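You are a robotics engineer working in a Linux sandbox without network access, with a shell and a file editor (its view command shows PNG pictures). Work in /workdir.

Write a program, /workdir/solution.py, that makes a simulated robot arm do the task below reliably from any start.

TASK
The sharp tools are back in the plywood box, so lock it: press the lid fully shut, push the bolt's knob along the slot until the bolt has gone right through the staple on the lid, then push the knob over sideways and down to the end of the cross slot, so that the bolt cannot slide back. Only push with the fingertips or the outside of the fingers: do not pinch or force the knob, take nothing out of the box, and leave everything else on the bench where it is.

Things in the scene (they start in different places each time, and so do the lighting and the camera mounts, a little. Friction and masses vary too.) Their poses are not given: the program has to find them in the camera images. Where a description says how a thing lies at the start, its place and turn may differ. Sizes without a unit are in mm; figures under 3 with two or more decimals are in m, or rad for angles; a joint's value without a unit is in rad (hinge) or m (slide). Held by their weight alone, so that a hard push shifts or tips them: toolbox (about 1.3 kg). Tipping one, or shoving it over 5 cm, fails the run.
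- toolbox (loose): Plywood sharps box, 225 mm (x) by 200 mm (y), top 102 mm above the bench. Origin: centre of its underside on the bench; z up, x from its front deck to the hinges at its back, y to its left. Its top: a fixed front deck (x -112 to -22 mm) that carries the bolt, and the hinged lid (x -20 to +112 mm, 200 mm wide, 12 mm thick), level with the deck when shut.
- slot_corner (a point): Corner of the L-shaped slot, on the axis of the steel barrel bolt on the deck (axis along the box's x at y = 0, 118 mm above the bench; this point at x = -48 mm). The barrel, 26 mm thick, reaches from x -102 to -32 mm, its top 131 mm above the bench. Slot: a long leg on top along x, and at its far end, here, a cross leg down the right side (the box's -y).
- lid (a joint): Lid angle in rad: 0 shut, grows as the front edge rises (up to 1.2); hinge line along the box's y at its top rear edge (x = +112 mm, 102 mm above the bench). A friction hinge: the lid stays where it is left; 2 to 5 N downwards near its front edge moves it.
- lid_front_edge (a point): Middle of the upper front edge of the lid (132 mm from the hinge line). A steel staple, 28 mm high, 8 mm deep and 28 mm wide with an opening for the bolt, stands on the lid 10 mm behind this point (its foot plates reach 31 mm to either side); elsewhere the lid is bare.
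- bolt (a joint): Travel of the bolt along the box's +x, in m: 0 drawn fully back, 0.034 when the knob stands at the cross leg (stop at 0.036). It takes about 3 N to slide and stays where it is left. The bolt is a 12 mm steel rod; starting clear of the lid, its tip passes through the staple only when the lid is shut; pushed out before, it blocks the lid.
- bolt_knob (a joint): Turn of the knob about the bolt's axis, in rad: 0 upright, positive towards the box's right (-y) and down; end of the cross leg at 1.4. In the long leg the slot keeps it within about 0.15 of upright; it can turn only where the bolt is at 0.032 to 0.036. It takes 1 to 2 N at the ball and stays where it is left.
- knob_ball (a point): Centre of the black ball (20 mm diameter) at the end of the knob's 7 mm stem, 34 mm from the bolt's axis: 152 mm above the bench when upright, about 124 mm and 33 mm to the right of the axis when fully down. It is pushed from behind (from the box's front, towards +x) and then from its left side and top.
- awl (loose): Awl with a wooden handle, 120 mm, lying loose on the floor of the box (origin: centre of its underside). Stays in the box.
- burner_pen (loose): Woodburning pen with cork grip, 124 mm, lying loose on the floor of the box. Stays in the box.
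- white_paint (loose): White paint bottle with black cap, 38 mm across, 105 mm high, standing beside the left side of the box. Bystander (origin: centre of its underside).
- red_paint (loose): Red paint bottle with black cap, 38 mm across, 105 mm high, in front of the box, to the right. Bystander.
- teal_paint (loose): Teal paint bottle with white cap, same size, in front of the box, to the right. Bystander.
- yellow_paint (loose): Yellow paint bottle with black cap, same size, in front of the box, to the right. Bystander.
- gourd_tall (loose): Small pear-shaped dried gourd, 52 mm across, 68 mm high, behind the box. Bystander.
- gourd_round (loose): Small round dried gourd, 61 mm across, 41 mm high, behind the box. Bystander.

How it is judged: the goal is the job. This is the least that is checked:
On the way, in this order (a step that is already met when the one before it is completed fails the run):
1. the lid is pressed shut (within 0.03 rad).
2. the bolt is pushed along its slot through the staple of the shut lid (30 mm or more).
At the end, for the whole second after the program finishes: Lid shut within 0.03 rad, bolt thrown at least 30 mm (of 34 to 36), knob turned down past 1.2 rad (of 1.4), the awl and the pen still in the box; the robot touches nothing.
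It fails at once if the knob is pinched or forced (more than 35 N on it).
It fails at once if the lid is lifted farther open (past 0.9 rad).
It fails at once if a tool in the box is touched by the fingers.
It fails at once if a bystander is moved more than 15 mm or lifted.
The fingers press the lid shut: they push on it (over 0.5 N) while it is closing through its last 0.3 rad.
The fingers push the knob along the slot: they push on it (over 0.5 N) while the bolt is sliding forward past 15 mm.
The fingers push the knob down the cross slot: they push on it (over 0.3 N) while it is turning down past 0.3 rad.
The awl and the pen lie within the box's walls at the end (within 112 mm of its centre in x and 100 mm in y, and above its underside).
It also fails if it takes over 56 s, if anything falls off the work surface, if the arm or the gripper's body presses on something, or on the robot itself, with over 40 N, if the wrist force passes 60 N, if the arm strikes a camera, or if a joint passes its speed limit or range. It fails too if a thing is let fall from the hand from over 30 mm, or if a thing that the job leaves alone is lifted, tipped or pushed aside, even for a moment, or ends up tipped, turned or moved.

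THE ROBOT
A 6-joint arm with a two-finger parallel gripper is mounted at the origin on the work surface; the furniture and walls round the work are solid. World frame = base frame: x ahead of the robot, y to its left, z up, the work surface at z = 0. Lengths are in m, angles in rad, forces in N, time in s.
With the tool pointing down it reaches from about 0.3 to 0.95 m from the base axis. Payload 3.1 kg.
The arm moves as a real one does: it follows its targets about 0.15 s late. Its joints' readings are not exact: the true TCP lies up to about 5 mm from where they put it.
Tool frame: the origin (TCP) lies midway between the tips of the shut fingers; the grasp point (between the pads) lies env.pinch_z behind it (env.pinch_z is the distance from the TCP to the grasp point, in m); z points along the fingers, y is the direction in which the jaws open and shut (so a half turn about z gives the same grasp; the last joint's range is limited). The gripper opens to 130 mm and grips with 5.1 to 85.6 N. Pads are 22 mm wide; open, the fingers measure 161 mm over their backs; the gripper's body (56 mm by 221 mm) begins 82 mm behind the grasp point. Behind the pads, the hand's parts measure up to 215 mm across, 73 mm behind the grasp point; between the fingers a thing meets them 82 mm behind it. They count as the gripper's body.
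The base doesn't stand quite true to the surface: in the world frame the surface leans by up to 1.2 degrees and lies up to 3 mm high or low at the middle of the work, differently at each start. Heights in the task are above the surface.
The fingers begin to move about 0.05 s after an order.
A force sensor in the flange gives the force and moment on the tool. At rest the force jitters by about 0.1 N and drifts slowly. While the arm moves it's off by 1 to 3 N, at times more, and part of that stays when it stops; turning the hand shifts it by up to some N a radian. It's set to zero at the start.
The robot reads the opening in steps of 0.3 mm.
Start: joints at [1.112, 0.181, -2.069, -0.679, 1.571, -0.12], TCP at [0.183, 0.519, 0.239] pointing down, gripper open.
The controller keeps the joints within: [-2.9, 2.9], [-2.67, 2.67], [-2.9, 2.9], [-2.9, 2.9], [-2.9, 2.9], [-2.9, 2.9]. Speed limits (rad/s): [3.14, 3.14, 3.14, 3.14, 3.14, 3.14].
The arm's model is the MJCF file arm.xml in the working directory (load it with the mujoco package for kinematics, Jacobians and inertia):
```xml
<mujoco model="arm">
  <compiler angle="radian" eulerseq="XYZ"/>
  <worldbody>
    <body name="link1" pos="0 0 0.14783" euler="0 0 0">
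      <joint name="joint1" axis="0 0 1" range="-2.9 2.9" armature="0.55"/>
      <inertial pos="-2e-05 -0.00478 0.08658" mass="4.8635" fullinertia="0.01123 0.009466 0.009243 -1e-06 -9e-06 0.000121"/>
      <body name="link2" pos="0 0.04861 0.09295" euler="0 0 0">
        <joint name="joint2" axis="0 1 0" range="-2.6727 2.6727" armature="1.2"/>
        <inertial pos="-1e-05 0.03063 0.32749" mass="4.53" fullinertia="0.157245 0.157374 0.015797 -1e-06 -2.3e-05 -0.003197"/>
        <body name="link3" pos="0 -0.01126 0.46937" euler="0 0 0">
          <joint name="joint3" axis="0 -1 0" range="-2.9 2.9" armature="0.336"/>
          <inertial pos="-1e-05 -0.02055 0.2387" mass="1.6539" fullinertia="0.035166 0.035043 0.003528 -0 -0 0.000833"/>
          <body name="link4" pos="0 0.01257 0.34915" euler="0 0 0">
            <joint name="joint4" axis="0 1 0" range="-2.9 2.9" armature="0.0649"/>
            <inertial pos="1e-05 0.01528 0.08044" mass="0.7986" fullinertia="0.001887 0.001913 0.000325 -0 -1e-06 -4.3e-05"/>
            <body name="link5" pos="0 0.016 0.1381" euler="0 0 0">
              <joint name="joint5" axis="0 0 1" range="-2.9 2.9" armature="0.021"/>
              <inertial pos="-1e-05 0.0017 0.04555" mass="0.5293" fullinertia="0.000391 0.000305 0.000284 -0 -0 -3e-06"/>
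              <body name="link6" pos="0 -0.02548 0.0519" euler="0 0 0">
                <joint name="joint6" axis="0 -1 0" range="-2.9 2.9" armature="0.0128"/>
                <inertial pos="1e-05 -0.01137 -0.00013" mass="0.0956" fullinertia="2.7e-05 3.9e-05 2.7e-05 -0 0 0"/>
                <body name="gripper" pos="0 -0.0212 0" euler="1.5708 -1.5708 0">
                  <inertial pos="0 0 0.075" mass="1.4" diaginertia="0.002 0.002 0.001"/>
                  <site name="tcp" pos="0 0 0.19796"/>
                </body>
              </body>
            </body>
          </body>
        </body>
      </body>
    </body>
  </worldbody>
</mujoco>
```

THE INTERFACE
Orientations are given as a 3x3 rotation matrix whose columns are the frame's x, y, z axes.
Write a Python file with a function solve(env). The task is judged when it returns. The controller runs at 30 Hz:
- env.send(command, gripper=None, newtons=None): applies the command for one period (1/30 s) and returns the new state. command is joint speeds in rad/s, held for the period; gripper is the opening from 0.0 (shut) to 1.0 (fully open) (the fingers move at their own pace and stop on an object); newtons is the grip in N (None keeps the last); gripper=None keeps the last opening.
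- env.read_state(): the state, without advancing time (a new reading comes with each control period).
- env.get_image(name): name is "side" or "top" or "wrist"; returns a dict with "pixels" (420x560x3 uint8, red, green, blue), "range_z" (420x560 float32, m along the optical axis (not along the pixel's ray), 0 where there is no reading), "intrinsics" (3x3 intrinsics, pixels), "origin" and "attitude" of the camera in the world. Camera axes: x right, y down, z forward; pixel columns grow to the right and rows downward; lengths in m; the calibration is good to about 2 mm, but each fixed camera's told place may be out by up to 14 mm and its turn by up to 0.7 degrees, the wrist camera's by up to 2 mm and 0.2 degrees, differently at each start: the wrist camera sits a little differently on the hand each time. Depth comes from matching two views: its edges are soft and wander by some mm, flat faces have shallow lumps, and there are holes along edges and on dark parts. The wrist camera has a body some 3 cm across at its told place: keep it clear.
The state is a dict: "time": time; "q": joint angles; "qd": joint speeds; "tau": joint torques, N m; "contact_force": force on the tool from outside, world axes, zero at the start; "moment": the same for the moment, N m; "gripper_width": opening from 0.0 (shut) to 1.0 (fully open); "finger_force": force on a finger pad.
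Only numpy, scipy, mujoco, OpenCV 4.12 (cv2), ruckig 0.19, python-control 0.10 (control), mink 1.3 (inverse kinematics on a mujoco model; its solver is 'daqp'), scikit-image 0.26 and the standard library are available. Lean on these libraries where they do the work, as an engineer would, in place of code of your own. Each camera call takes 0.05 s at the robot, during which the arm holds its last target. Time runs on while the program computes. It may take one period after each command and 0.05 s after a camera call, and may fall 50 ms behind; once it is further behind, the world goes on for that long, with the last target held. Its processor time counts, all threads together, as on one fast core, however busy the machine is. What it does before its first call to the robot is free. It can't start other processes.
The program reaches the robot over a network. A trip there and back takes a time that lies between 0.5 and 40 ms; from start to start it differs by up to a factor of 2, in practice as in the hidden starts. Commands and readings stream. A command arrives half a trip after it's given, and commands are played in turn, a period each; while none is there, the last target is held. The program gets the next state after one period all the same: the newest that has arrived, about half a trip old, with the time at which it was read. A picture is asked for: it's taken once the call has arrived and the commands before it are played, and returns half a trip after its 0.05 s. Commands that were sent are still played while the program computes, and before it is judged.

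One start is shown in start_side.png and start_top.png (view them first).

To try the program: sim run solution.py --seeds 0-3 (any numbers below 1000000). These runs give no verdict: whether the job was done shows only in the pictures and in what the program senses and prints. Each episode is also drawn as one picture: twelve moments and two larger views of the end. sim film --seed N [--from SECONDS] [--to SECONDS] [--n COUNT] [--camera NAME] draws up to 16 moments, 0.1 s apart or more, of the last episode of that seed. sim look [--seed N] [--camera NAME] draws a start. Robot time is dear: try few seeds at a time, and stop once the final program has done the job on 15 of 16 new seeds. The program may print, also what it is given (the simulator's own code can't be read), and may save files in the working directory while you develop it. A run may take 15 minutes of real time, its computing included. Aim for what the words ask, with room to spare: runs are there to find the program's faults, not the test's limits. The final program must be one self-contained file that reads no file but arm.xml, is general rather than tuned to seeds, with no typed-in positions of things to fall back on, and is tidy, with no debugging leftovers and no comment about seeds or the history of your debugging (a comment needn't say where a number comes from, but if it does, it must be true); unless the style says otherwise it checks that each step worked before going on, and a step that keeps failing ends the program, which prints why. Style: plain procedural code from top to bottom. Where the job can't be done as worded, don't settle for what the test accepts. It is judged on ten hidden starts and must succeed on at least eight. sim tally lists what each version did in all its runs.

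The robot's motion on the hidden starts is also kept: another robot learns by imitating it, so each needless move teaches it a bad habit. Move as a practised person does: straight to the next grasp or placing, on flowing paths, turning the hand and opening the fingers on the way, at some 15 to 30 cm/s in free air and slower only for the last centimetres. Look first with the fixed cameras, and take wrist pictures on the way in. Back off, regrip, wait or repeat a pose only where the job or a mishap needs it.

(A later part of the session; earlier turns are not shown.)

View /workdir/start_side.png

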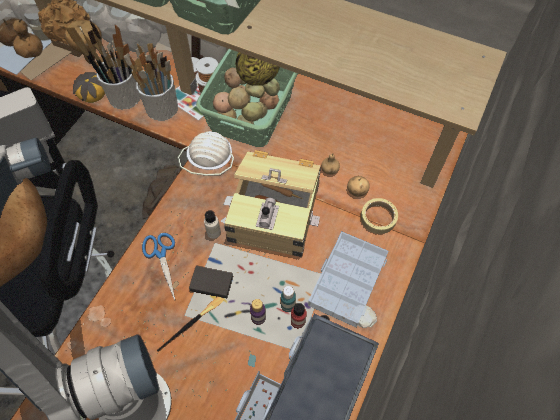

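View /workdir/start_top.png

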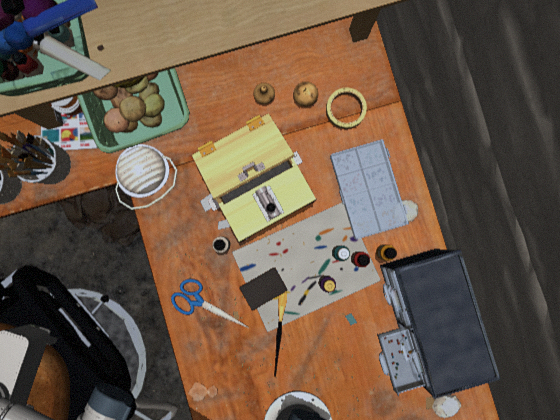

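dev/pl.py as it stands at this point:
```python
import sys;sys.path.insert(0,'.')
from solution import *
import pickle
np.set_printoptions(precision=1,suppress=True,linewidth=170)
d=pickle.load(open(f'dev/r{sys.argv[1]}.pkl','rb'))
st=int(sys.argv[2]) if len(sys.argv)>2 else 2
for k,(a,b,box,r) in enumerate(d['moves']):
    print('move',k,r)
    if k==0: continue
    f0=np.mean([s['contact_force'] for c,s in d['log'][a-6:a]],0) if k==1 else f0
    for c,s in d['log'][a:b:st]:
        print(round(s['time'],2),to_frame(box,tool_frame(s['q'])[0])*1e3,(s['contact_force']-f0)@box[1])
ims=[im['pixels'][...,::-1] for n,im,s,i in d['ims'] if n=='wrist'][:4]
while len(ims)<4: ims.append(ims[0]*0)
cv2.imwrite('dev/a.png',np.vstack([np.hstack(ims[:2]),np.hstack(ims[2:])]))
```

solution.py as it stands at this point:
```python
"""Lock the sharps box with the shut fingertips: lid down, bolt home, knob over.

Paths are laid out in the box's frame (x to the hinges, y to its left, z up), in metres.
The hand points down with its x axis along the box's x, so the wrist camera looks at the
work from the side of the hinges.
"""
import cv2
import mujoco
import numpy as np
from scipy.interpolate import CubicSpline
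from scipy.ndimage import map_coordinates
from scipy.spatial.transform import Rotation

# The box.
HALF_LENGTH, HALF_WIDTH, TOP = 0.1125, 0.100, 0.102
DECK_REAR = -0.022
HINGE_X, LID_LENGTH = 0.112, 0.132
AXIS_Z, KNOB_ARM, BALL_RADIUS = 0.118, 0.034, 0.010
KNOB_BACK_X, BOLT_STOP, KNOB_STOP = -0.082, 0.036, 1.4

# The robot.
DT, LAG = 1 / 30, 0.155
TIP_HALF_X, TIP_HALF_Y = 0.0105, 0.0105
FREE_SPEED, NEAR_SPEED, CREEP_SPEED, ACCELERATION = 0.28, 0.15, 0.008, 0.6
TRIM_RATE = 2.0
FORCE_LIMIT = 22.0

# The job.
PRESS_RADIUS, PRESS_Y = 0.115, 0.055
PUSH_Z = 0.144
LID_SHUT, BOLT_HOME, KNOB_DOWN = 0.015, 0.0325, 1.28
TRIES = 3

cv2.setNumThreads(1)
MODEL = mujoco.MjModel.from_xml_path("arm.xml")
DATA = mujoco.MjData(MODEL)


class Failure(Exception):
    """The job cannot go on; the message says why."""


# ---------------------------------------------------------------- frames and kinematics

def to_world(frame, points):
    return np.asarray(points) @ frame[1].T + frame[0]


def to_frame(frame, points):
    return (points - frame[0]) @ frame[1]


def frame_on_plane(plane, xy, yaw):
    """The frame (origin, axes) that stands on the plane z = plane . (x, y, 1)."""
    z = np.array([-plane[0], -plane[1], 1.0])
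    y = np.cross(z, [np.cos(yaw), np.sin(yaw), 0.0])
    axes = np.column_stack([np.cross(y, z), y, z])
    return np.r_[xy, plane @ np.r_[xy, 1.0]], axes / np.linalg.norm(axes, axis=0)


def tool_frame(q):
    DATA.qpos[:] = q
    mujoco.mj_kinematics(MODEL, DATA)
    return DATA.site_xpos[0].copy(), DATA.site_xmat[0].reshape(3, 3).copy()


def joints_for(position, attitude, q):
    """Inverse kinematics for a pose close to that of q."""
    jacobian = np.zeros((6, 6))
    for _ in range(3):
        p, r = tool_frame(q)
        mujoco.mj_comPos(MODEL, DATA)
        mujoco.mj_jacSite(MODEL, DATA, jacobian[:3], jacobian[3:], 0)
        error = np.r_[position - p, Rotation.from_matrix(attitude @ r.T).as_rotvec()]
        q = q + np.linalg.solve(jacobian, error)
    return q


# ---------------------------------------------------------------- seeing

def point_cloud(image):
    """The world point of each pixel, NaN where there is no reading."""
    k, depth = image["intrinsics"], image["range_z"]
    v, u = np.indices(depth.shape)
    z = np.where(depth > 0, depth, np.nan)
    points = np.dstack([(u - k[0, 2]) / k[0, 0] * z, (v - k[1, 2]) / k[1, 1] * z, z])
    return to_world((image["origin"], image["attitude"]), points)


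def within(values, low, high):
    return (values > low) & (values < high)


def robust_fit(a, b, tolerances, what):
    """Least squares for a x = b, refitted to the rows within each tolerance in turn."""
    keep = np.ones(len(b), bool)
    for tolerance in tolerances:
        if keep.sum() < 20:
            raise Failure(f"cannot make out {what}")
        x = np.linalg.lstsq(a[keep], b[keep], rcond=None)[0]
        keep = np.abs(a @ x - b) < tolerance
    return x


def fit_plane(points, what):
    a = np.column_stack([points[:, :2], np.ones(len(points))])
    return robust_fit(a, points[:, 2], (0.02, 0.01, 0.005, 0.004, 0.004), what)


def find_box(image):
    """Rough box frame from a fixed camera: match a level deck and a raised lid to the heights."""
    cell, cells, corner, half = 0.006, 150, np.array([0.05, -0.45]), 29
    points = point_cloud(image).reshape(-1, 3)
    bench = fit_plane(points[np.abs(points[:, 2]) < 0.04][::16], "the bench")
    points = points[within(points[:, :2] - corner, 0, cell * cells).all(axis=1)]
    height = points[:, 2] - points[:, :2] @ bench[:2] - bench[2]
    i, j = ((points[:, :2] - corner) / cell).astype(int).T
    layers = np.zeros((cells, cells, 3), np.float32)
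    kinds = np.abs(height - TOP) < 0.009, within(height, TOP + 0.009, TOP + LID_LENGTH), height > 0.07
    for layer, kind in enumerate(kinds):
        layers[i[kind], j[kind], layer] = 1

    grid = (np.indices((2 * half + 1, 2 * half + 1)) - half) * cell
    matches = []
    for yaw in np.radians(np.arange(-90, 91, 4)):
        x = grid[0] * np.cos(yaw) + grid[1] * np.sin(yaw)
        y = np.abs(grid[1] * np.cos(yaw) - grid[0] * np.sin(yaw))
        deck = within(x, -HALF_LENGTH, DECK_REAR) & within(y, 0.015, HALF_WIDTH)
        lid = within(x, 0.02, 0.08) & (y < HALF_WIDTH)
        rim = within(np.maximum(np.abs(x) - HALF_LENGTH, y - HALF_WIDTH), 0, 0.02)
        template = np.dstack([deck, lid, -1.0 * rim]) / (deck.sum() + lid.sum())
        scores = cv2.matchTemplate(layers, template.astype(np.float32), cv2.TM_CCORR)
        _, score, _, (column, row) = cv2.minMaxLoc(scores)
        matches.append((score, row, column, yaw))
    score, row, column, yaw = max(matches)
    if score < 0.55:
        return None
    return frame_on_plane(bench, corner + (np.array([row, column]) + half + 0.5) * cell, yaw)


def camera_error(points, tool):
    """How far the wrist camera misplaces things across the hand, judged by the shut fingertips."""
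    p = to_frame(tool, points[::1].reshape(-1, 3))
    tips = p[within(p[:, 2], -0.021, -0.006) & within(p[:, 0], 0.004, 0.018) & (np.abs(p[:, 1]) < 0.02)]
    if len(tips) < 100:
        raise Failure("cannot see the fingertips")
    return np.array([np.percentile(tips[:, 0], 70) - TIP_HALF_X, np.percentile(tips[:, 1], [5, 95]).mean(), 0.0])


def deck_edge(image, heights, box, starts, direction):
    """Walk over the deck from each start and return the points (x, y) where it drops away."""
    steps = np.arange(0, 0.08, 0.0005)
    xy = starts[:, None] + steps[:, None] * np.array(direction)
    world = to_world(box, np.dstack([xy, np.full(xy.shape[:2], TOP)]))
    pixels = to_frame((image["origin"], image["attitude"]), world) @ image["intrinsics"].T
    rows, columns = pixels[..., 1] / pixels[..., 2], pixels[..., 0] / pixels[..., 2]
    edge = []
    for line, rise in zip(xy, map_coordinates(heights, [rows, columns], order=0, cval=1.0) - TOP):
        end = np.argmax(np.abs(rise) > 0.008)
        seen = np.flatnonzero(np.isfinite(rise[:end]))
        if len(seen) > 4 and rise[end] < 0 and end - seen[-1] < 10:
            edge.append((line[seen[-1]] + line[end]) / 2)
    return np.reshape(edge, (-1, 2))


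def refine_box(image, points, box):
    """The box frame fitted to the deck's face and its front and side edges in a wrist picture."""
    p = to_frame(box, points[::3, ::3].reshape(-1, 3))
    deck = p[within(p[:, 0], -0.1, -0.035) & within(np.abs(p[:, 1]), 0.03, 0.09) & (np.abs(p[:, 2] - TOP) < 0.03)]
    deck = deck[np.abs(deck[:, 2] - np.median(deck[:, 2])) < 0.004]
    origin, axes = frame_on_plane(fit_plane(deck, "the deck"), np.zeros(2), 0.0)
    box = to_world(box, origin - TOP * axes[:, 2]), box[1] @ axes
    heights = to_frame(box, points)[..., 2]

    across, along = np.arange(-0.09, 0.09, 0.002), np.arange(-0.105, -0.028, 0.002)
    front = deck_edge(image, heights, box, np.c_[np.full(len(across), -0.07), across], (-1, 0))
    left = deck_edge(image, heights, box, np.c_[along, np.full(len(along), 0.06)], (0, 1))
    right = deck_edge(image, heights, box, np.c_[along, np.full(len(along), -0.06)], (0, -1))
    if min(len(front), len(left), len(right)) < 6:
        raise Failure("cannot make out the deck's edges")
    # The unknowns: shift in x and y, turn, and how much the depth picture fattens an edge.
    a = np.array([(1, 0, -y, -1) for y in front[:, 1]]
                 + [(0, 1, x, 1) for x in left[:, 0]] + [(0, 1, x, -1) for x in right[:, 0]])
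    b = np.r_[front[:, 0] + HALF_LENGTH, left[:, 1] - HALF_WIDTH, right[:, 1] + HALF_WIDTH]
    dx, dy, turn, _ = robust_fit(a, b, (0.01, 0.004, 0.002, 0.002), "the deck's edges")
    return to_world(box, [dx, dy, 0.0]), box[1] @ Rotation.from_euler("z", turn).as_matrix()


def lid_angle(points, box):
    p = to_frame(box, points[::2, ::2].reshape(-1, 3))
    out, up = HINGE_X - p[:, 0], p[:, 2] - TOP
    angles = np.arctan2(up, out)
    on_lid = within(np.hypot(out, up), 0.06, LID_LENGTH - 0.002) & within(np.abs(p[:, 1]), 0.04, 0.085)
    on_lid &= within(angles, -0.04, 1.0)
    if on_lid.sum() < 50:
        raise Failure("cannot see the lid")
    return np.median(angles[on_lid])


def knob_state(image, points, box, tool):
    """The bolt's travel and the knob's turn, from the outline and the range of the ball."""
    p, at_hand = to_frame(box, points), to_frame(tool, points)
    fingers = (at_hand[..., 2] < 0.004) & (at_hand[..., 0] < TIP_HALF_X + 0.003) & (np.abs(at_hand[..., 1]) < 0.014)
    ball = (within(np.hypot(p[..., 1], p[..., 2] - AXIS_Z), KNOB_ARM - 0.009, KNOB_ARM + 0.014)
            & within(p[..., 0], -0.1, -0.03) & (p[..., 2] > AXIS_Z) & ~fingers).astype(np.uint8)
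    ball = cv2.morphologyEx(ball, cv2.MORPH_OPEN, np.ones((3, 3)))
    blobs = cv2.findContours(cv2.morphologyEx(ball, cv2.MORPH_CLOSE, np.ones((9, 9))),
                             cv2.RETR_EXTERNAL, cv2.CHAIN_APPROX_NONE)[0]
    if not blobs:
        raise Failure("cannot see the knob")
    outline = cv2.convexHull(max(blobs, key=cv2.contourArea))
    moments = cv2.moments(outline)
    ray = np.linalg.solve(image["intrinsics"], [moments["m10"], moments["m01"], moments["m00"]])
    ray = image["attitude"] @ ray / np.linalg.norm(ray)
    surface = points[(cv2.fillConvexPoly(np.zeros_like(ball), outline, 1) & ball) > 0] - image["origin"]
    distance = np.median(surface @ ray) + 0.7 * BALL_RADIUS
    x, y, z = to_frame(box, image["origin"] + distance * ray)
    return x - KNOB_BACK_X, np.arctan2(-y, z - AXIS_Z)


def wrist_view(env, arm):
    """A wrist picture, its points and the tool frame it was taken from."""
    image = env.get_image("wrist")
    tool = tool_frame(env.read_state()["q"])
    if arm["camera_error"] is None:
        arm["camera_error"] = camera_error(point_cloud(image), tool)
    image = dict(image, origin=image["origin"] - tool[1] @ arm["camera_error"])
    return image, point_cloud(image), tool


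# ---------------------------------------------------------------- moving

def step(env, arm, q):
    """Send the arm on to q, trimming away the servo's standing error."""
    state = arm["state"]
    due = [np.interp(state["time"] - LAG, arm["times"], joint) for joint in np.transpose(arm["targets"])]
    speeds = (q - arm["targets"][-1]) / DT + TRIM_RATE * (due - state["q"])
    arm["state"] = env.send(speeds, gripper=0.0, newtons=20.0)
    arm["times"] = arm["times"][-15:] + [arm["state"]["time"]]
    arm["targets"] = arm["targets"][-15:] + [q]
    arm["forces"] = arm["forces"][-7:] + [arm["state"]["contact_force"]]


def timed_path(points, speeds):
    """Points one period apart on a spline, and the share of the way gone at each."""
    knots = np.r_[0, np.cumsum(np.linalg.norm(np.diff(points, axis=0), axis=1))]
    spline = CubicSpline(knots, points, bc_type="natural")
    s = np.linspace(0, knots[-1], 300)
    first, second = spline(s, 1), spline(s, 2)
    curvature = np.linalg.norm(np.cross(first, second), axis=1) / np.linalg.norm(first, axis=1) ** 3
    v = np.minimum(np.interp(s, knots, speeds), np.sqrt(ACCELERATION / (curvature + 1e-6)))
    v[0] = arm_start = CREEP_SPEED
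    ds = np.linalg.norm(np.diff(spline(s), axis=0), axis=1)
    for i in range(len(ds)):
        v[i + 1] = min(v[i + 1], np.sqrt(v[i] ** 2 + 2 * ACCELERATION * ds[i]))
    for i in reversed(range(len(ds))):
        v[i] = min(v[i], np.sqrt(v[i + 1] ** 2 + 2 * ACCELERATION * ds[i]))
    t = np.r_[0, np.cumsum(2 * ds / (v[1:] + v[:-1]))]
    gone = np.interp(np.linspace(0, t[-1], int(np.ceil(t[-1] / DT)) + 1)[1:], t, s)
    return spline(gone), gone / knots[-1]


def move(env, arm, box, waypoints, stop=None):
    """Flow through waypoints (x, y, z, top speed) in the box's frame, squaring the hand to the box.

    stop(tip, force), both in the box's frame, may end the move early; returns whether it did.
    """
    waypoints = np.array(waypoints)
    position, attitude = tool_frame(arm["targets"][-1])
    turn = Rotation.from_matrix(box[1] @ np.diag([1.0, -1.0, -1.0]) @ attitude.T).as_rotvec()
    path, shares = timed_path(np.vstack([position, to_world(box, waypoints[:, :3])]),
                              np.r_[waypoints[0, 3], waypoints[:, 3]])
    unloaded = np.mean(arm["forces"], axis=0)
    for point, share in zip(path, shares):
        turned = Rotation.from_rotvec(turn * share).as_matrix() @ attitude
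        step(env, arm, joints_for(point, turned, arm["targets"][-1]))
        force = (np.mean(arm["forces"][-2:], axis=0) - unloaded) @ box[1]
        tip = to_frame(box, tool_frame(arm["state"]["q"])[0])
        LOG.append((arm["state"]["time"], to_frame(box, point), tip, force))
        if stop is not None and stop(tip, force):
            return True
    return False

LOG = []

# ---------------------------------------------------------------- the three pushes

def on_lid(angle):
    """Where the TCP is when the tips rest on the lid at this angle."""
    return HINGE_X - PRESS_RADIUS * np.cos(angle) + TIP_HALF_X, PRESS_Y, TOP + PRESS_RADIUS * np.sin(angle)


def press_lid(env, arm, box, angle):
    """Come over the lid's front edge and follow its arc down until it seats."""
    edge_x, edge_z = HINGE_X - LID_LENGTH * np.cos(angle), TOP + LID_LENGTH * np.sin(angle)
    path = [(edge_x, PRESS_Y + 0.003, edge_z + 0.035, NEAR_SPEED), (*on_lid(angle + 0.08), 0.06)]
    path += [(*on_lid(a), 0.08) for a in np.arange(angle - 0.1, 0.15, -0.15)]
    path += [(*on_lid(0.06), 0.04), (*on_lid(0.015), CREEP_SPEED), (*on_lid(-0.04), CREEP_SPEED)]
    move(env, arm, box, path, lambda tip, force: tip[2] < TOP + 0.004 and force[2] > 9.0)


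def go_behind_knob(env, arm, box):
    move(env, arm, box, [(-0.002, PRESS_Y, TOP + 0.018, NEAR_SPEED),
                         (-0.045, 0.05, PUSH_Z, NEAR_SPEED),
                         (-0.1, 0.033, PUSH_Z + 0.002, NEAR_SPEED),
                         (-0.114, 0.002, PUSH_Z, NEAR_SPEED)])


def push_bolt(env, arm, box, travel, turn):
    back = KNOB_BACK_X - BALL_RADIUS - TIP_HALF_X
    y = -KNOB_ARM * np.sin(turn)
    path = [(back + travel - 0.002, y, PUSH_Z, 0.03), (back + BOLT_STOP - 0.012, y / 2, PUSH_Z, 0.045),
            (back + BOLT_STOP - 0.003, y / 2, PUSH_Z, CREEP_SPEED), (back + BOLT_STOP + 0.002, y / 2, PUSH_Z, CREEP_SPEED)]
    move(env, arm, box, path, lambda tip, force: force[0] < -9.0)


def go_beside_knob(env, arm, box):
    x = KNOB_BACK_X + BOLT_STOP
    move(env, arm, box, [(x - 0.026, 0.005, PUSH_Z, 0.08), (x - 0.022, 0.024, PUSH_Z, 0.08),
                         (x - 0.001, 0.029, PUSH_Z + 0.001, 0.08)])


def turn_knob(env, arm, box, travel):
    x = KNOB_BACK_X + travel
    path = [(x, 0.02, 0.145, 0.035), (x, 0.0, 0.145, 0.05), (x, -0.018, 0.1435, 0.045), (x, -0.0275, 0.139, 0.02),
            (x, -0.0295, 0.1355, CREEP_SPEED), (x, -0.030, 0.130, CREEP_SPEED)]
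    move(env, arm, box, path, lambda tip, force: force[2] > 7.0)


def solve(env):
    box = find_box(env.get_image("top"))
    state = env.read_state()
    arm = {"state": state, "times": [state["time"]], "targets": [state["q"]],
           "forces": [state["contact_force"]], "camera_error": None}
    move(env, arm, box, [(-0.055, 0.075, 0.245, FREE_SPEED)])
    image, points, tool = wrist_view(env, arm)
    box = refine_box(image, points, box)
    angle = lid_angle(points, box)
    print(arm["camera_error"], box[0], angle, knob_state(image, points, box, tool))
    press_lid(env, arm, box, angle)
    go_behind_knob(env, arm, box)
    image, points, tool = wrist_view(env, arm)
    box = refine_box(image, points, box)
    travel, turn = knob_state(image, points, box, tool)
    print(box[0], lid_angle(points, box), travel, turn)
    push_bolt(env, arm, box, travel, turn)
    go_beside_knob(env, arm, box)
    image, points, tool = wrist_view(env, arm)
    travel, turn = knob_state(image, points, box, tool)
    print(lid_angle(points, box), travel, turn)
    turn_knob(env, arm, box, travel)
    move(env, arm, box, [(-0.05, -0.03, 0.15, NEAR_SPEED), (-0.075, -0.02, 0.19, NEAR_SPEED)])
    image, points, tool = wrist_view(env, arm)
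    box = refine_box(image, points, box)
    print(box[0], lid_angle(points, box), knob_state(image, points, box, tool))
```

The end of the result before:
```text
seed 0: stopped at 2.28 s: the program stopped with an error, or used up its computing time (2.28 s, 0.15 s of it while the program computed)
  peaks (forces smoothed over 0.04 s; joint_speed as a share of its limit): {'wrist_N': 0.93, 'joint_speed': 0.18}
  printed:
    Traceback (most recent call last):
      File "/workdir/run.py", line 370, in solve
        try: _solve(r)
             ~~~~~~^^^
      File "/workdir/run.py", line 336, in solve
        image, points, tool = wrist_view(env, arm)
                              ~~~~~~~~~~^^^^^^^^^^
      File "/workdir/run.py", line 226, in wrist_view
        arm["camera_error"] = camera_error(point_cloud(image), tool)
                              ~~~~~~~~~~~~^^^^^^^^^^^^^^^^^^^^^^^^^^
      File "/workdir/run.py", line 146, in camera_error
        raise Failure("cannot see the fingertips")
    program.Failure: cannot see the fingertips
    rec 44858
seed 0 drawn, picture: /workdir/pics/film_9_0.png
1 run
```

```bash
cd /workdir; python3 - <<'E'
s=open('solution.py').read()
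def rep(a,b):
    global s
    assert a in s,a
    s=s.replace(a,b)
rep('''    tool = tool_frame(env.read_state()["q"])
''','''    camera = image["origin"], image["attitude"]
    tool = to_world(camera, arm["tool_in_camera"][0]), camera[1] @ arm["tool_in_camera"][1]
''')
rep('def timed_path(points, speeds):','def timed_path(points, speeds, first_speed, last_speed):')
rep('''np.minimum(np.interp(s, knots, speeds), np''','''np.minimum(speeds[np.searchsorted(knots[1:-1], s)], np''')
rep('v[0] = arm_start = CREEP_SPEED','v[0], v[-1] = first_speed, last_speed')
rep('def move(env, arm, box, waypoints, stop=None):','def move(env, arm, box, waypoints, stop=None, last_speed=CREEP_SPEED):')
rep('''np.r_[waypoints[0, 3], waypoints[:, 3]])
''','''waypoints[:, 3], arm["speed"], last_speed)
    arm["speed"] = last_speed
''')
rep('''        LOG.append((arm["state"]["time"], to_frame(box, point), tip, force))
''','');rep('LOG = []\n','')
rep('''    box = find_box(env.get_image("top"))
    state = env.read_state()
''','''    overview, wrist = env.get_image("top"), env.get_image("wrist")
    box = find_box(overview)
    state = env.read_state()
    position, attitude = tool_frame(state["q"])
    camera = wrist["origin"], wrist["attitude"]
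''')
rep('"camera_error": None}','"camera_error": None, "speed": 0.0,\n           "tool_in_camera": (to_frame(camera, position), camera[1].T @ attitude)}')
rep('0.245, FREE_SPEED)])','0.245, FREE_SPEED)], last_speed=0.05)')
rep('''[(*on_lid(0.06), 0.04), (*on_lid(0.015), CREEP_SPEED), (*on_lid(-0.04), CREEP_SPEED)]''','''[(*on_lid(0.07), 0.08), (*on_lid(0.02), 0.035), (*on_lid(-0.04), CREEP_SPEED)]''')
rep('''(back + travel - 0.002, y, PUSH_Z, 0.03), (back + BOLT_STOP - 0.012, y / 2, PUSH_Z, 0.045),
            (back + BOLT_STOP - 0.003, y / 2, PUSH_Z, CREEP_SPEED),''','''(back + travel - 0.002, y, PUSH_Z, 0.06),
            (back + BOLT_STOP - 0.003, y / 2, PUSH_Z, 0.04),''')
rep('(x, -0.0275, 0.139, 0.02)','(x, -0.0275, 0.139, 0.035)');rep('(x, -0.0295, 0.1355, CREEP_SPEED)','(x, -0.0295, 0.1355, 0.02)')
open('solution.py','w').write(s)
E
cat solution.py dev/wrap.py > run.py; sim run run.py --seeds 0; python3 dev/pl.py 44858
```

```text
seed 0: ran (14.09 s, 0.16 s of it while the program computed)
  peaks (forces smoothed over 0.04 s; joint_speed as a share of its limit): {'wrist_N': 13.21, 'joint_speed': 0.18}
  printed:
    [-0.00044013  0.00011259  0.        ] [0.55229945 0.09344405 0.00678213] 0.6974053006036159 (np.float64(0.008368107420178253), np.float64(-0.0027063909962690897))
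    [0.55232497 0.09323047 0.0067265 ] 9.036335390833011e-05 0.009772733030126213 -0.001567012578896077
    0.0016411085363683133 0.036321197593464395 -0.03439412936684473
    [0.55338243 0.09345551 0.00683148] -0.0002473027635034385 (np.float64(0.0356847136821701), np.float64(1.3946660806412021))
    rec 44858
seed 0 drawn, picture: /workdir/pics/film_10_0.png
1 run
move 0 False
move 1 True
2.58 [-51.2  78.6 242.8] [ 1.3 -0.5  0.6]
2.65 [-48.1  78.6 243. ] [ 0.7 -0.3  0.2]
2.72 [-45.7  78.7 242.6] [-0.6  0.1 -0.5]
2.78 [-42.6  78.5 241.4] [ 0.   0.4 -1. ]
2.85 [-35.8  75.2 239.4] [ 0.  -1.5  0.6]
2.92 [-27.1  71.5 237.3] [0.7 0.4 0.1]
2.98 [-17.9  67.9 234.8] [-0.  -1.2  0.8]
3.05 [ -8.5  64.2 231.6] [ 1.1 -1.   1.1]
3.12 [  0.2  60.7 227.9] [ 0.6 -0.2 -0.5]
3.18 [  7.6  57.6 224.6] [ 0.6 -1.7 -0.3]
3.25 [ 12.2  56.7 222. ] [ 0.4 -1.   1.1]
3.32 [ 15.6  56.6 219.8] [ 0.6 -1.5  0.3]
3.38 [ 18.6  56.7 217.6] [-0.1 -1.2  0.1]
3.45 [ 21.2  57.  215.3] [-0.8 -1.2  1.1]
3.52 [ 23.5  57.6 212.8] [-0.7 -0.3  0. ]
3.58 [ 25.7  58.5 210.2] [-0.2 -0.7  0.3]
3.65 [ 28.8  57.9 207.5] [-0.5 -1.  -0.4]
3.72 [ 31.9  57.1 204.7] [-0.2 -0.9 -0.2]
3.78 [ 34.9  56.3 201.6] [ 0.4 -1.3  1. ]
3.85 [ 37.7  55.3 198.4] [ 0.3 -1.2  0.9]
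3.92 [ 40.3  54.8 195.3] [ 0.1 -0.7 -0.6]
3.98 [ 42.5  55.2 192.6] [-0.2 -0.5  1.4]
4.05 [ 43.1  55.1 189. ] [ 0.2 -0.3  0.7]
4.12 [ 41.9  54.6 184.5] [ 1.6 -1.1  0.6]
4.18 [ 39.5  53.9 179.8] [ 0.9 -1.4  0. ]
4.25 [ 36.3  53.4 175.4] [ 1.5 -1.3  1.1]
4.32 [ 33.3  53.4 171.7] [ 1.4 -0.6  1.1]
4.38 [ 30.2  53.3 167.7] [ 1.2 -1.2  0.6]
4.45 [ 26.5  53.5 163. ] [ 2.6 -1.   0.2]
4.52 [ 23.   53.8 158.1] [ 1.9 -2.1  1.1]
4.58 [ 19.9  54.4 153.2] [ 1.9 -2.   1.1]
4.65 [ 17.1  54.9 148.3] [ 1.7 -2.   0.8]
4.72 [ 14.7  55.3 143.5] [ 1.4 -2.1  2. ]
4.78 [ 12.7  55.6 138.6] [ 1.1 -2.6  1. ]
4.85 [ 11.   55.7 133.6] [ 1.9 -2.7  1. ]
4.92 [  9.7  55.7 128.6] [ 1.5 -1.4  1.8]
4.98 [  8.6  55.7 123.4] [ 1.5 -2.1  1.9]
5.05 [  7.7  55.7 118.3] [ 0.9 -2.1  1.6]
5.12 [  7.1  55.6 113.7] [-0.1 -1.9  0.9]
5.18 [  6.9  55.6 110.4] [ 0.1 -2.8  1.4]
5.25 [  6.7  55.6 107.7] [ 0.3 -3.1  1.9]
5.32 [  6.6  55.6 105.5] [ 0.2 -1.3  0.3]
5.38 [  6.6  55.6 104.1] [-0.5 -1.1  1.6]
5.45 [  6.6  55.7 103.2] [-0.5 -2.1  1.7]
5.52 [  6.7  55.8 102.6] [-0.3 -2.4  1.7]
5.58 [  6.7  55.9 102.1] [-0.2 -2.   1.6]
5.65 [  6.7  56.  101.6] [-0.9 -2.1  1.9]
5.72 [  6.8  56.  101.2] [-3.4 -4.6  6.7]
5.78 [  6.9  56.1 101.2] [-4.1 -6.  10.3]
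move 2 False
5.82 [  7.1  56.2 101.2] [-5.3 -4.9 11.2]
5.88 [  7.3  56.4 101.2] [-5.1 -4.4 11.8]
5.95 [  7.3  56.3 101.2] [-2.9 -2.9  8.1]
6.02 [  6.3  55.5 101.8] [-0.2 -0.3 -1.1]
6.08 [  4.5  54.4 105.4] [-0.2  0.3 -2. ]
6.15 [  2.2  53.4 112.1] [ 0.4 -0.3  0.3]
6.22 [ -1.5  52.2 119.9] [ 3.  -4.1  0.8]
6.28 [ -7.9  52.1 127.1] [-0.6 -1.5  0.5]
6.35 [-15.7  51.6 133. ] [ 0.5 -1.1  1.5]
6.42 [-24.6  51.  137.5] [-1.2 -1.6 -0.2]
6.48 [-34.3  50.4 141. ] [-0.2 -1.9  0.7]
6.55 [-44.6  49.9 143.4] [-0.4 -2.6  0.3]
6.62 [-55.9  49.5 144.6] [-1.1 -0.3  0.2]
6.68 [-66.2  48.7 145.6] [1.5 0.1 0.8]
6.75 [-75.6  46.8 146.3] [ 0.1 -0.7  0.8]
6.82 [-84.8  43.8 146.5] [ 0.3 -0.7 -0.3]
6.88 [-93.   39.4 146.3] [0.5 0.6 1.8]
6.95 [-100.    33.4  145.9] [-0.3 -1.2  1.2]
7.02 [-105.8   26.4  145.4] [-0.3 -1.   0.2]
7.08 [-109.8   18.8  144.9] [-0.3 -0.6  0.6]
7.15 [-112.2   12.1  144.6] [-0.4 -0.6  1.5]
move 3 False
7.25 [-112.6    4.5  144.7] [-0.2 -0.9 -1.2]
7.32 [-112.4    2.5  144.7] [ 0.5 -1.3 -0. ]
7.38 [-112.     2.1  144.8] [ 0.5 -1.   0.1]
7.45 [-110.8    1.1  144.7] [-0.2 -1.3 -0.2]
7.52 [-107.6    0.2  144.7] [ 0.  -0.4  0.1]
7.58 [-103.3    0.1  145.1] [ 0.7 -0.  -0.2]
7.65 [-99.1  -0.1 145. ] [-0.  -1.1  0.1]
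7.72 [-95.4  -0.7 144.7] [ 0.  -0.1 -0.3]
7.78 [-92.1  -1.2 144.4] [-0.1 -0.2  0.1]
7.85 [-90.3  -0.4 144. ] [-2.7 -1.1  3.1]
7.92 [-87.5  -0.3 144. ] [-3.4 -0.3  3.4]
7.98 [-84.9  -0.3 143.9] [-3.2 -2.4  2.9]
8.05 [-82.3  -0.2 143.9] [-3.  -0.9  2.7]
8.12 [-79.6  -0.1 143.9] [-3.2 -1.3  3.3]
8.18 [-77.   -0.1 143.9] [-3.  -1.4  3.1]
8.25 [-74.4  -0.1 143.9] [-2.8 -2.5  3.6]
8.32 [-71.9  -0.1 143.9] [-2.9 -1.8  3.6]
8.38 [-70.2  -0.1 143.9] [-3.  -1.8  3.4]
8.45 [-69.2  -0.1 143.9] [-3.2 -1.4  3.5]
8.52 [-68.5  -0.1 143.9] [-2.9 -1.3  2.8]
8.58 [-67.9  -0.1 143.9] [-2.9 -0.9  2.5]
8.65 [-67.3  -0.1 143.9] [-2.5 -1.8  2.4]
8.72 [-66.8  -0.1 143.9] [-2.6 -1.3  2.9]
8.78 [-66.3  -0.1 143.9] [-2.3 -0.7  2.3]
8.85 [-65.8  -0.1 143.9] [-3.  -0.8  2.1]
move 4 False
8.92 [-65.3  -0.1 143.9] [-3.  -1.   2.5]
8.98 [-65.1  -0.1 143.9] [-5.1 -1.9  4.5]
9.05 [-65.2  -0.  143.9] [-3.8 -3.2  3.7]
9.12 [-65.7   0.5 143.8] [-0.3 -2.   0.3]
9.18 [-67.1   2.  143.8] [ 0.2 -1.4  0.7]
9.25 [-69.9   5.4 143.8] [-0.4 -2.2  0.6]
9.32 [-71.9  11.4 144. ] [-0.3 -0.8  0.2]
9.38 [-72.3  17.6 144.2] [-0.4 -0.7 -0. ]
9.45 [-70.3  22.1 144.3] [-0.6 -1.   0.6]
9.52 [-67.1  25.6 144.3] [-0.5 -0.9 -0.5]
9.58 [-63.1  28.1 144.4] [-0.4 -1.   0.6]
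9.65 [-58.6  29.5 144.6] [ 0.8 -1.8  0.8]
move 5 True
9.78 [-50.4  29.5 144.9] [ 0.4 -1.2  0.2]
9.85 [-48.3  28.6 144.9] [ 0.6 -0.4  1.2]
9.92 [-47.5  27.9 144.9] [-0.5 -0.8  1. ]
9.98 [-47.   27.5 144.9] [-0.9 -0.8  0.5]
10.05 [-45.8  25.6 144.7] [-0.6 -0.1  0.3]
10.12 [-45.8  22.9 144.2] [ 0.8  0.3 -0.1]
10.18 [-45.7  20.2 144.2] [-0.1  1.2  0.9]
10.25 [-45.5  17.4 144.8] [-1.4  0.7  1.9]
10.32 [-45.5  14.1 145.1] [ 0.3 -0.1  1.9]
10.38 [-45.4  10.6 145.3] [-0.4  0.4  1.4]
10.45 [-45.5   6.9 145.2] [ 0.   1.4 -0.5]
10.52 [-45.8   3.3 145. ] [ 0.5  0.7 -1.1]
10.58 [-46.   -0.  144.8] [ 0.2  0.6 -0.5]
10.65 [-46.   -3.1 144.8] [ 1.  -0.1  0.6]
10.72 [-45.9  -6.  144.9] [0.2 0.1 1.8]
10.78 [-45.7  -9.  144.9] [-0.6 -0.8  0.8]
10.85 [-45.6 -12.  144.7] [-0.4 -0.4  0.5]
10.92 [-45.5 -14.9 144.3] [ 0.7 -0.   0.2]
10.98 [-45.5 -17.6 143.8] [ 0.7 -0.2  0. ]
11.05 [-45.5 -20.  143.2] [0.8 0.1 0.4]
11.12 [-45.5 -22.2 142.5] [-0.3 -1.7 -0.1]
11.18 [-45.5 -24.3 141.7] [-0.5 -0.8 -0.6]
11.25 [-45.4 -26.1 141.1] [-0.5 -1.1  0.3]
11.32 [-45.3 -27.3 140.3] [-0.4 -1.6  0.3]
11.38 [-45.4 -28.2 139. ] [-0.5 -1.2  0.7]
11.45 [-45.3 -29.2 137.5] [ 0.1 -1.1 -0.2]
11.52 [-45.3 -30.  136.1] [-0.  -0.9  0.1]
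11.58 [-45.3 -30.5 135. ] [ 0.1 -0.9  0.4]
11.65 [-45.3 -30.7 134.2] [-0.2 -1.7  2.1]
11.72 [-45.2 -31.1 133.4] [ 0.2 -1.8  1.1]
11.78 [-45.  -31.2 132.8] [ 0.6 -1.3  1.2]
11.85 [-44.9 -31.2 132.3] [-0.1 -2.2  2.3]
11.92 [-44.8 -31.1 132. ] [-0.6 -3.2  5. ]
11.98 [-44.7 -31.1 131.8] [-1.6 -5.5  8. ]
move 6 False
12.05 [-44.7 -31.  131.5] [-3.  -7.7 10.2]
12.12 [-44.6 -30.7 131.5] [-2.1 -6.3 10.8]
12.18 [-44.7 -30.6 131.6] [-0.5 -5.9  8.1]
12.25 [-46.5 -30.7 132.6] [0.3 0.3 0.3]
12.32 [-49.6 -30.9 135.7] [-0.3 -0.2 -1.8]
12.38 [-51.3 -30.3 142.7] [-0.6 -1.1 -0.6]
12.45 [-53.9 -29.2 151.1] [-0.9 -1.4  0.7]
12.52 [-57.5 -27.6 159.7] [-0.3  0.1 -0.5]
12.58 [-61.8 -25.6 168. ] [ 0.3 -0.1  0. ]
12.65 [-66.6 -23.1 175.5] [ 0.4 -0.7  1. ]
12.72 [-71.8 -19.5 181.5] [-3.8  3.   0. ]
```

View /workdir/dev/a.png

View /workdir/pics/film_10_0.png

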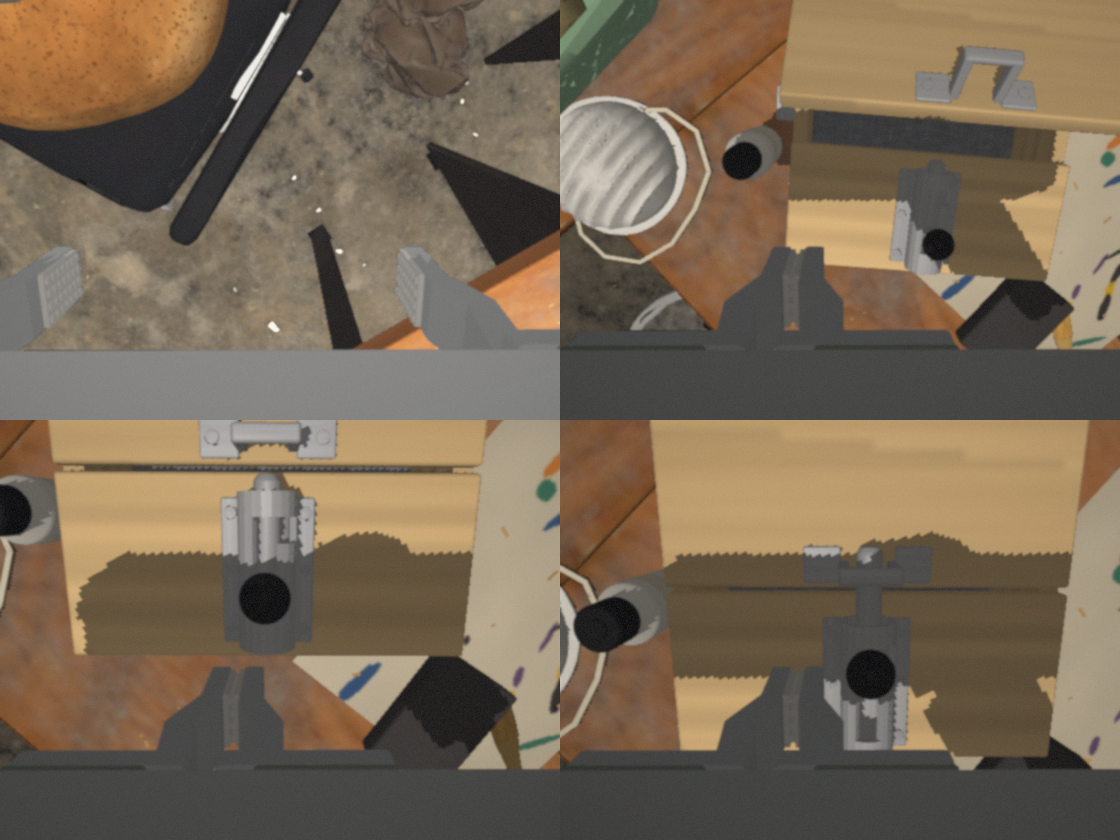

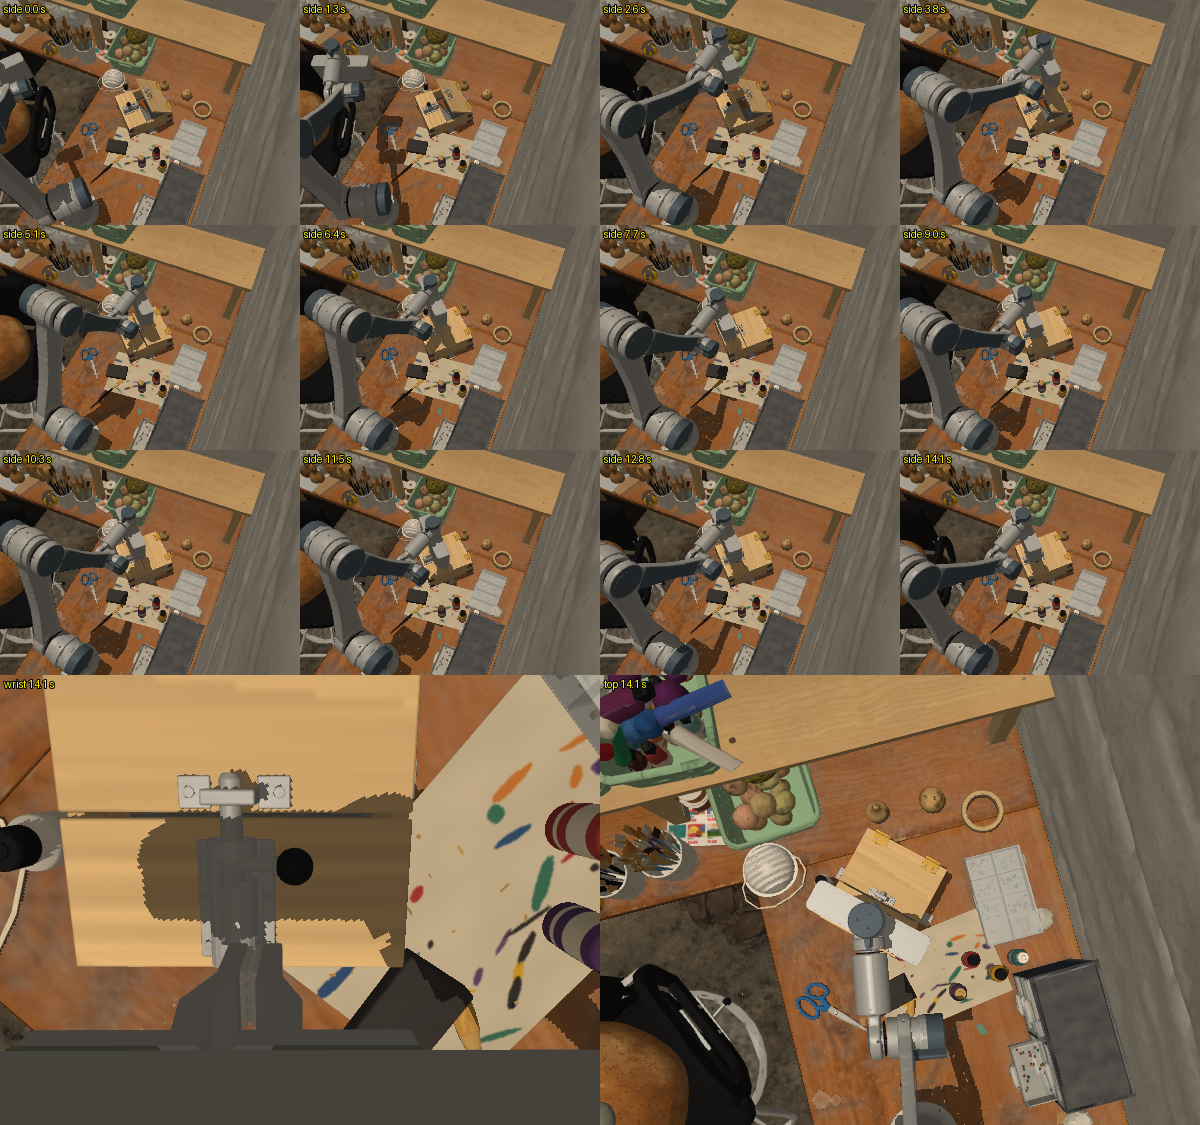

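```bash
cd /workdir; python3 - <<'E'
s=open('solution.py').read()
def rep(a,b):
    global s
    assert a in s,a
    s=s.replace(a,b)
rep('points[::1].reshape','points.reshape')
rep('''TIP_HALF_X, TIP_HALF_Y = 0.0105, 0.0105
FREE_SPEED, NEAR_SPEED, CREEP_SPEED, ACCELERATION = 0.28, 0.15, 0.008, 0.6
TRIM_RATE = 2.0
FORCE_LIMIT = 22.0
''','''TIP_HALF_X = 0.0105
FREE_SPEED, NEAR_SPEED, LOOK_SPEED, CREEP_SPEED, ACCELERATION = 0.28, 0.18, 0.06, 0.008, 0.6
TRIM_RATE = 2.0  # share of the servo's standing error removed per second
FORCE_LIMIT = 22.0
''')
rep('''PRESS_RADIUS, PRESS_Y = 0.115, 0.055
PUSH_Z = 0.144
LID_SHUT, BOLT_HOME, KNOB_DOWN = 0.015, 0.0325, 1.28
''','''PRESS_RADIUS, PRESS_Y = 0.115, 0.055  # where the lid is pressed: from the hinge, and left of the staple
PUSH_Z = 0.144  # height of the tips at the knob: below the ball's centre, above the barrel
PUSH_REACH = 0.019  # from the TCP to the centre of the ball when it rests in the seam of the fingers
LID_SHUT, BOLT_HOME, KNOB_UPRIGHT, KNOB_DOWN = 0.015, 0.033, 0.3, 1.3
''')
rep('''def lid_angle(points, box):
''','''def lid_angle(points, box):
    """The lid's angle, NaN if the lid is out of sight."""
''')
rep('''    if on_lid.sum() < 50:
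        raise Failure("cannot see the lid")
    return np.median(angles[on_lid])
''','''    return np.median(angles[on_lid]) if on_lid.sum() > 50 else np.nan
''')
rep('''    deck = deck[np.abs''','''    if len(deck) < 100:
        raise Failure("the deck is not where it was expected")
    deck = deck[np.abs''')
a=s.index('def wrist_view');b=s.index('# ---------------------------------------------------------------- moving')
s=s[:a]+'''def look(env, arm, box, refit=True):
    """Take a wrist picture; returns the box frame, the lid's angle, the bolt's travel and the knob's turn."""
    image = env.get_image("wrist")
    camera = image["origin"], image["attitude"]
    tool = to_world(camera, arm["tool_in_camera"][0]), camera[1] @ arm["tool_in_camera"][1]
    points = point_cloud(image)
    if arm["camera_error"] is None:
        arm["camera_error"] = camera_error(points, tool)
    error = tool[1] @ arm["camera_error"]
    image, points = dict(image, origin=image["origin"] - error), points - error
    if refit:
        box = refine_box(image, points, box)
    return box, lid_angle(points, box), *knob_state(image, points, box, tool)


'''+s[b:]
rep('''def step(env, arm, q):''','''def start_arm(env):
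    """The record of the arm's recent targets and readings, begun while it stands still."""
    image, state = env.get_image("wrist"), env.read_state()
    camera = image["origin"], image["attitude"]
    position, attitude = tool_frame(state["q"])
    return {"state": state, "times": [state["time"]], "targets": [state["q"]], "speed": 0.0,
            "forces": [state["contact_force"]], "camera_error": None,
            "tool_in_camera": (to_frame(camera, position), camera[1].T @ attitude)}


def step(env, arm, q):''')
a=s.index('def move(');
s=s[:a]+'''def move(env, arm, box, waypoints, stop=None, last_speed=CREEP_SPEED):
    """Flow through waypoints (x, y, z, top speed on the way there), squaring the hand to the box.

    stop(tip, force), with both in the box's frame, may end the move early.
    """
    waypoints = np.array(waypoints)
    position, attitude = tool_frame(arm["targets"][-1])
    turn = Rotation.from_matrix(box[1] @ np.diag([1.0, -1.0, -1.0]) @ attitude.T).as_rotvec()
    path, shares = timed_path(np.vstack([position, to_world(box, waypoints[:, :3])]),
                              waypoints[:, 3], arm["speed"], last_speed)
    arm["speed"] = last_speed
    force_before = np.mean(arm["forces"], axis=0)
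    for point, share in zip(path, shares):
        turned = Rotation.from_rotvec(turn * share).as_matrix() @ attitude
        step(env, arm, joints_for(point, turned, arm["targets"][-1]))
        force = (np.mean(arm["forces"][-2:], axis=0) - force_before) @ box[1]
        if np.linalg.norm(force) > FORCE_LIMIT:
            for q in arm["targets"][-2::-1]:
                step(env, arm, q)
            raise Failure("the hand ran into something")
        if stop is not None and stop(to_frame(box, tool_frame(arm["state"]["q"])[0]), force):
            return


# ---------------------------------------------------------------- the lid

def on_lid(angle):
    """Where the TCP is when the tips rest on the lid at this angle."""
    return HINGE_X - PRESS_RADIUS * np.cos(angle) + TIP_HALF_X, PRESS_Y, TOP + PRESS_RADIUS * np.sin(angle)


def press_lid(env, arm, box, angle):
    """Come over the lid's front edge and follow its arc down until it seats."""
    edge_x, edge_z = HINGE_X - LID_LENGTH * np.cos(angle), TOP + LID_LENGTH * np.sin(angle)
    path = [(edge_x, PRESS_Y, edge_z + 0.032, NEAR_SPEED), (*on_lid(angle + 0.07), 0.12)]
    path += [(*on_lid(a), 0.09) for a in np.arange(angle - 0.1, 0.14, -0.15)]
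    path += [(*on_lid(0.07), 0.09), (*on_lid(0.015), 0.035), (*on_lid(-0.04), CREEP_SPEED)]
    move(env, arm, box, path, lambda tip, force: tip[2] < TOP + 0.003 and force[2] > 7.0)


def shut_lid(env, arm, box):
    """Shut the lid and come round behind the knob; returns the box frame and the knob's state."""
    way_in = []
    for _ in range(TRIES):
        move(env, arm, box, way_in + [(-0.055, 0.062, 0.245, FREE_SPEED)], last_speed=LOOK_SPEED)
        box, angle, _, _ = look(env, arm, box)
        if np.isnan(angle):
            raise Failure("cannot see the lid")
        press_lid(env, arm, box, angle)
        move(env, arm, box, [(0.002, PRESS_Y, TOP + 0.016, NEAR_SPEED), (-0.045, 0.049, PUSH_Z - 0.002, NEAR_SPEED),
                             (-0.1, 0.033, PUSH_Z + 0.001, NEAR_SPEED), (-0.114, 0.002, PUSH_Z, NEAR_SPEED)])
        box, angle, travel, turn = look(env, arm, box)
        if angle < LID_SHUT:
            return box, travel, turn
        way_in = [(-0.11, 0.015, 0.185, NEAR_SPEED)]
    raise Failure(f"the lid will not shut (it stands at {angle:.3f} rad)")


# ---------------------------------------------------------------- the bolt

def slide_bolt(env, arm, box, travel, turn):
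    """Push the knob from behind to the bolt's stop, then come round to its left side."""
    touch, home = KNOB_BACK_X + travel - PUSH_REACH, KNOB_BACK_X + BOLT_STOP - PUSH_REACH
    y = -KNOB_ARM * np.sin(turn)
    sliding = []

    def stopped(tip, force):
        if touch + 0.002 < tip[0] < home - 0.002:
            sliding.append(-force[0])
        at_stop = tip[0] > home - 0.002 and len(sliding) > 2 and -force[0] > np.median(sliding) + 2.0
        return at_stop or -force[0] > 9.0

    move(env, arm, box, [(min(touch, home - 0.002) - 0.004, y, PUSH_Z, 0.08), (home - 0.002, y, PUSH_Z, 0.04),
                         (home + 0.0007, y, PUSH_Z, CREEP_SPEED)], stopped)
    x = to_frame(box, tool_frame(arm["targets"][-1])[0])[0]
    move(env, arm, box, [(x - 0.007, y + 0.006, PUSH_Z, 0.1), (x - 0.003, y + 0.024, PUSH_Z, 0.1),
                         (x + PUSH_REACH - 0.002, y + 0.028, PUSH_Z + 0.001, 0.1)])


def turn_knob(env, arm, box, travel):
    """Sweep the knob over with the outside of a finger, ride on to its top and press it to its stop."""
    x = KNOB_BACK_X + travel
    seat = AXIS_Z + KNOB_ARM * np.cos(KNOB_STOP) + BALL_RADIUS
    path = [(x, 0.016, PUSH_Z + 0.001, 0.04), (x, 0.0, PUSH_Z + 0.001, 0.05), (x, -0.018, PUSH_Z - 0.0005, 0.05),
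            (x, -0.028, seat + 0.005, 0.04), (x, -0.031, seat, 0.025), (x, -0.0315, seat - 0.005, CREEP_SPEED)]
    move(env, arm, box, path, lambda tip, force: (tip[2] < seat + 0.002 and force[2] > 4.0) or force[1] > 7.0)


def lift_away(env, arm, box):
    """Rise clear of the knob to where the wrist camera sees the whole lock."""
    x, y, z = to_frame(box, tool_frame(arm["targets"][-1])[0])
    move(env, arm, box, [(x, y, z + 0.012, NEAR_SPEED), (x - 0.005, y, 0.168, NEAR_SPEED),
                         (-0.072, y, 0.19, NEAR_SPEED)])


def lock_bolt(env, arm, box, travel, turn):
    """From behind the knob: throw the bolt and turn the knob down."""
    for tries_left in reversed(range(TRIES)):
        if turn < KNOB_UPRIGHT:
            slide_bolt(env, arm, box, travel, turn)
            _, _, travel, turn = look(env, arm, box, refit=False)
        if travel > BOLT_HOME or turn >= KNOB_UPRIGHT:
            turn_knob(env, arm, box, travel)
        lift_away(env, arm, box)
        box, angle, travel, turn = look(env, arm, box)
        report = f"lid {angle:.3f} rad, bolt {1000 * travel:.1f} mm, knob {turn:.2f} rad"
        if not angle < LID_SHUT:
            raise Failure(f"the lid has not stayed shut ({report})")
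        if turn > KNOB_DOWN:
            return report
        if tries_left:
            x, y = KNOB_BACK_X + travel, -KNOB_ARM * np.sin(turn)
            x, y = (x - 0.032, y) if turn < KNOB_UPRIGHT else (x, 0.024)
            move(env, arm, box, [(x, y, 0.172, NEAR_SPEED), (x, y, 0.16, 0.1), (x, y, PUSH_Z, 0.1)])
    raise Failure(f"the bolt will not lock ({report})")


def solve(env):
    try:
        box = find_box(env.get_image("top")) or find_box(env.get_image("side"))
        if box is None:
            raise Failure("neither fixed camera shows the box")
        arm = start_arm(env)
        box, travel, turn = shut_lid(env, arm, box)
        print("Locked:", lock_bolt(env, arm, box, travel, turn))
    except Failure as failure:
        print("Stopped:", failure)
'''
open('solution.py','w').write(s)
w=open('dev/wrap.py').read()
w+='''
_look=look
def look(env,arm,box,refit=True):
    r=_look(env,arm,box,refit); print('look',(r[0][0]*1e3).round(1),round(np.degrees(np.arctan2(r[0][1][1,0],r[0][1][0,0])),1),np.round(r[1:],4)); return r
'''
open('dev/wrap.py','w').write(w)
E
cat solution.py dev/wrap.py > run.py; sim run run.py --seeds 1-4
```

```text
seed 1: ran (12.3 s, 0.15 s of it while the program computed)
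  peaks (forces smoothed over 0.04 s; joint_speed as a share of its limit): {'wrist_N': 12.09, 'joint_speed': 0.2}
  printed:
    look [528.8  88.9   3.6] 25.7 [0.5357 0.0043 0.0098]
    look [530.   87.6   3.2] 25.1 [-0.0004  0.0048  0.0061]
    look [530.   87.6   3.2] 25.1 [ 0.0022  0.0365 -0.0099]
    look [530.9  88.    3.6] 25.1 [-0.0015  0.0353  1.395 ]
    Locked: lid -0.002 rad, bolt 35.3 mm, knob 1.39 rad
    rec 46171
seed 2: ran (12.59 s, 0.16 s of it while the program computed)
  peaks (forces smoothed over 0.04 s; joint_speed as a share of its limit): {'wrist_N': 12.18, 'joint_speed': 0.18}
  printed:
    look [573.9  57.1   2.8] -23.9 [6.867e-01 4.200e-03 5.000e-04]
    look [574.2  57.1   2.4] -24.0 [-0.0004  0.0046  0.0035]
    look [574.2  57.1   2.4] -24.0 [ 0.0023  0.0361 -0.0349]
    look [574.7  56.8   2.3] -24.1 [3.0000e-04 3.5200e-02 1.3799e+00]
    Locked: lid 0.000 rad, bolt 35.2 mm, knob 1.38 rad
    rec 42607
seed 3: ran (12.47 s, 0.16 s of it while the program computed)
  peaks (forces smoothed over 0.04 s; joint_speed as a share of its limit): {'wrist_N': 13.15, 'joint_speed': 0.2}
  printed:
    look [525.   73.8   1.5] 4.1 [0.6353 0.0069 0.0145]
    look [526.1  73.    1.2] 4.0 [-0.      0.0073  0.0024]
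    look [526.1  73.    1.2] 4.0 [ 0.0026  0.036  -0.0185]
    look [526.8  73.3   1.4] 4.1 [-4.0000e-04  3.5800e-02  1.4026e+00]
    Locked: lid -0.000 rad, bolt 35.8 mm, knob 1.40 rad
    rec 41653
seed 4: ran (12.06 s, 0.17 s of it while the program computed)
  peaks (forces smoothed over 0.04 s; joint_speed as a share of its limit): {'wrist_N': 16.15, 'joint_speed': 0.18}
  printed:
    look [572.5  69.7   3.3] -24.5 [6.08e-01 4.40e-03 6.00e-04]
    look [573.6  69.4   3.4] -24.6 [-0.0003  0.0049 -0.0032]
    look [573.6  69.4   3.4] -24.6 [ 0.0015  0.0366 -0.0423]
    look [574.5  69.    3.3] -24.5 [2.0000e-04 3.5400e-02 1.3993e+00]
    Locked: lid 0.000 rad, bolt 35.4 mm, knob 1.40 rad
    rec 45857
seed 1 drawn, picture: /workdir/pics/film_14_1.png
seed 2 drawn, picture: /workdir/pics/film_14_2.png
seed 3 drawn, picture: /workdir/pics/film_14_3.png
seed 4 drawn, picture: /workdir/pics/film_14_4.png
4 run
```

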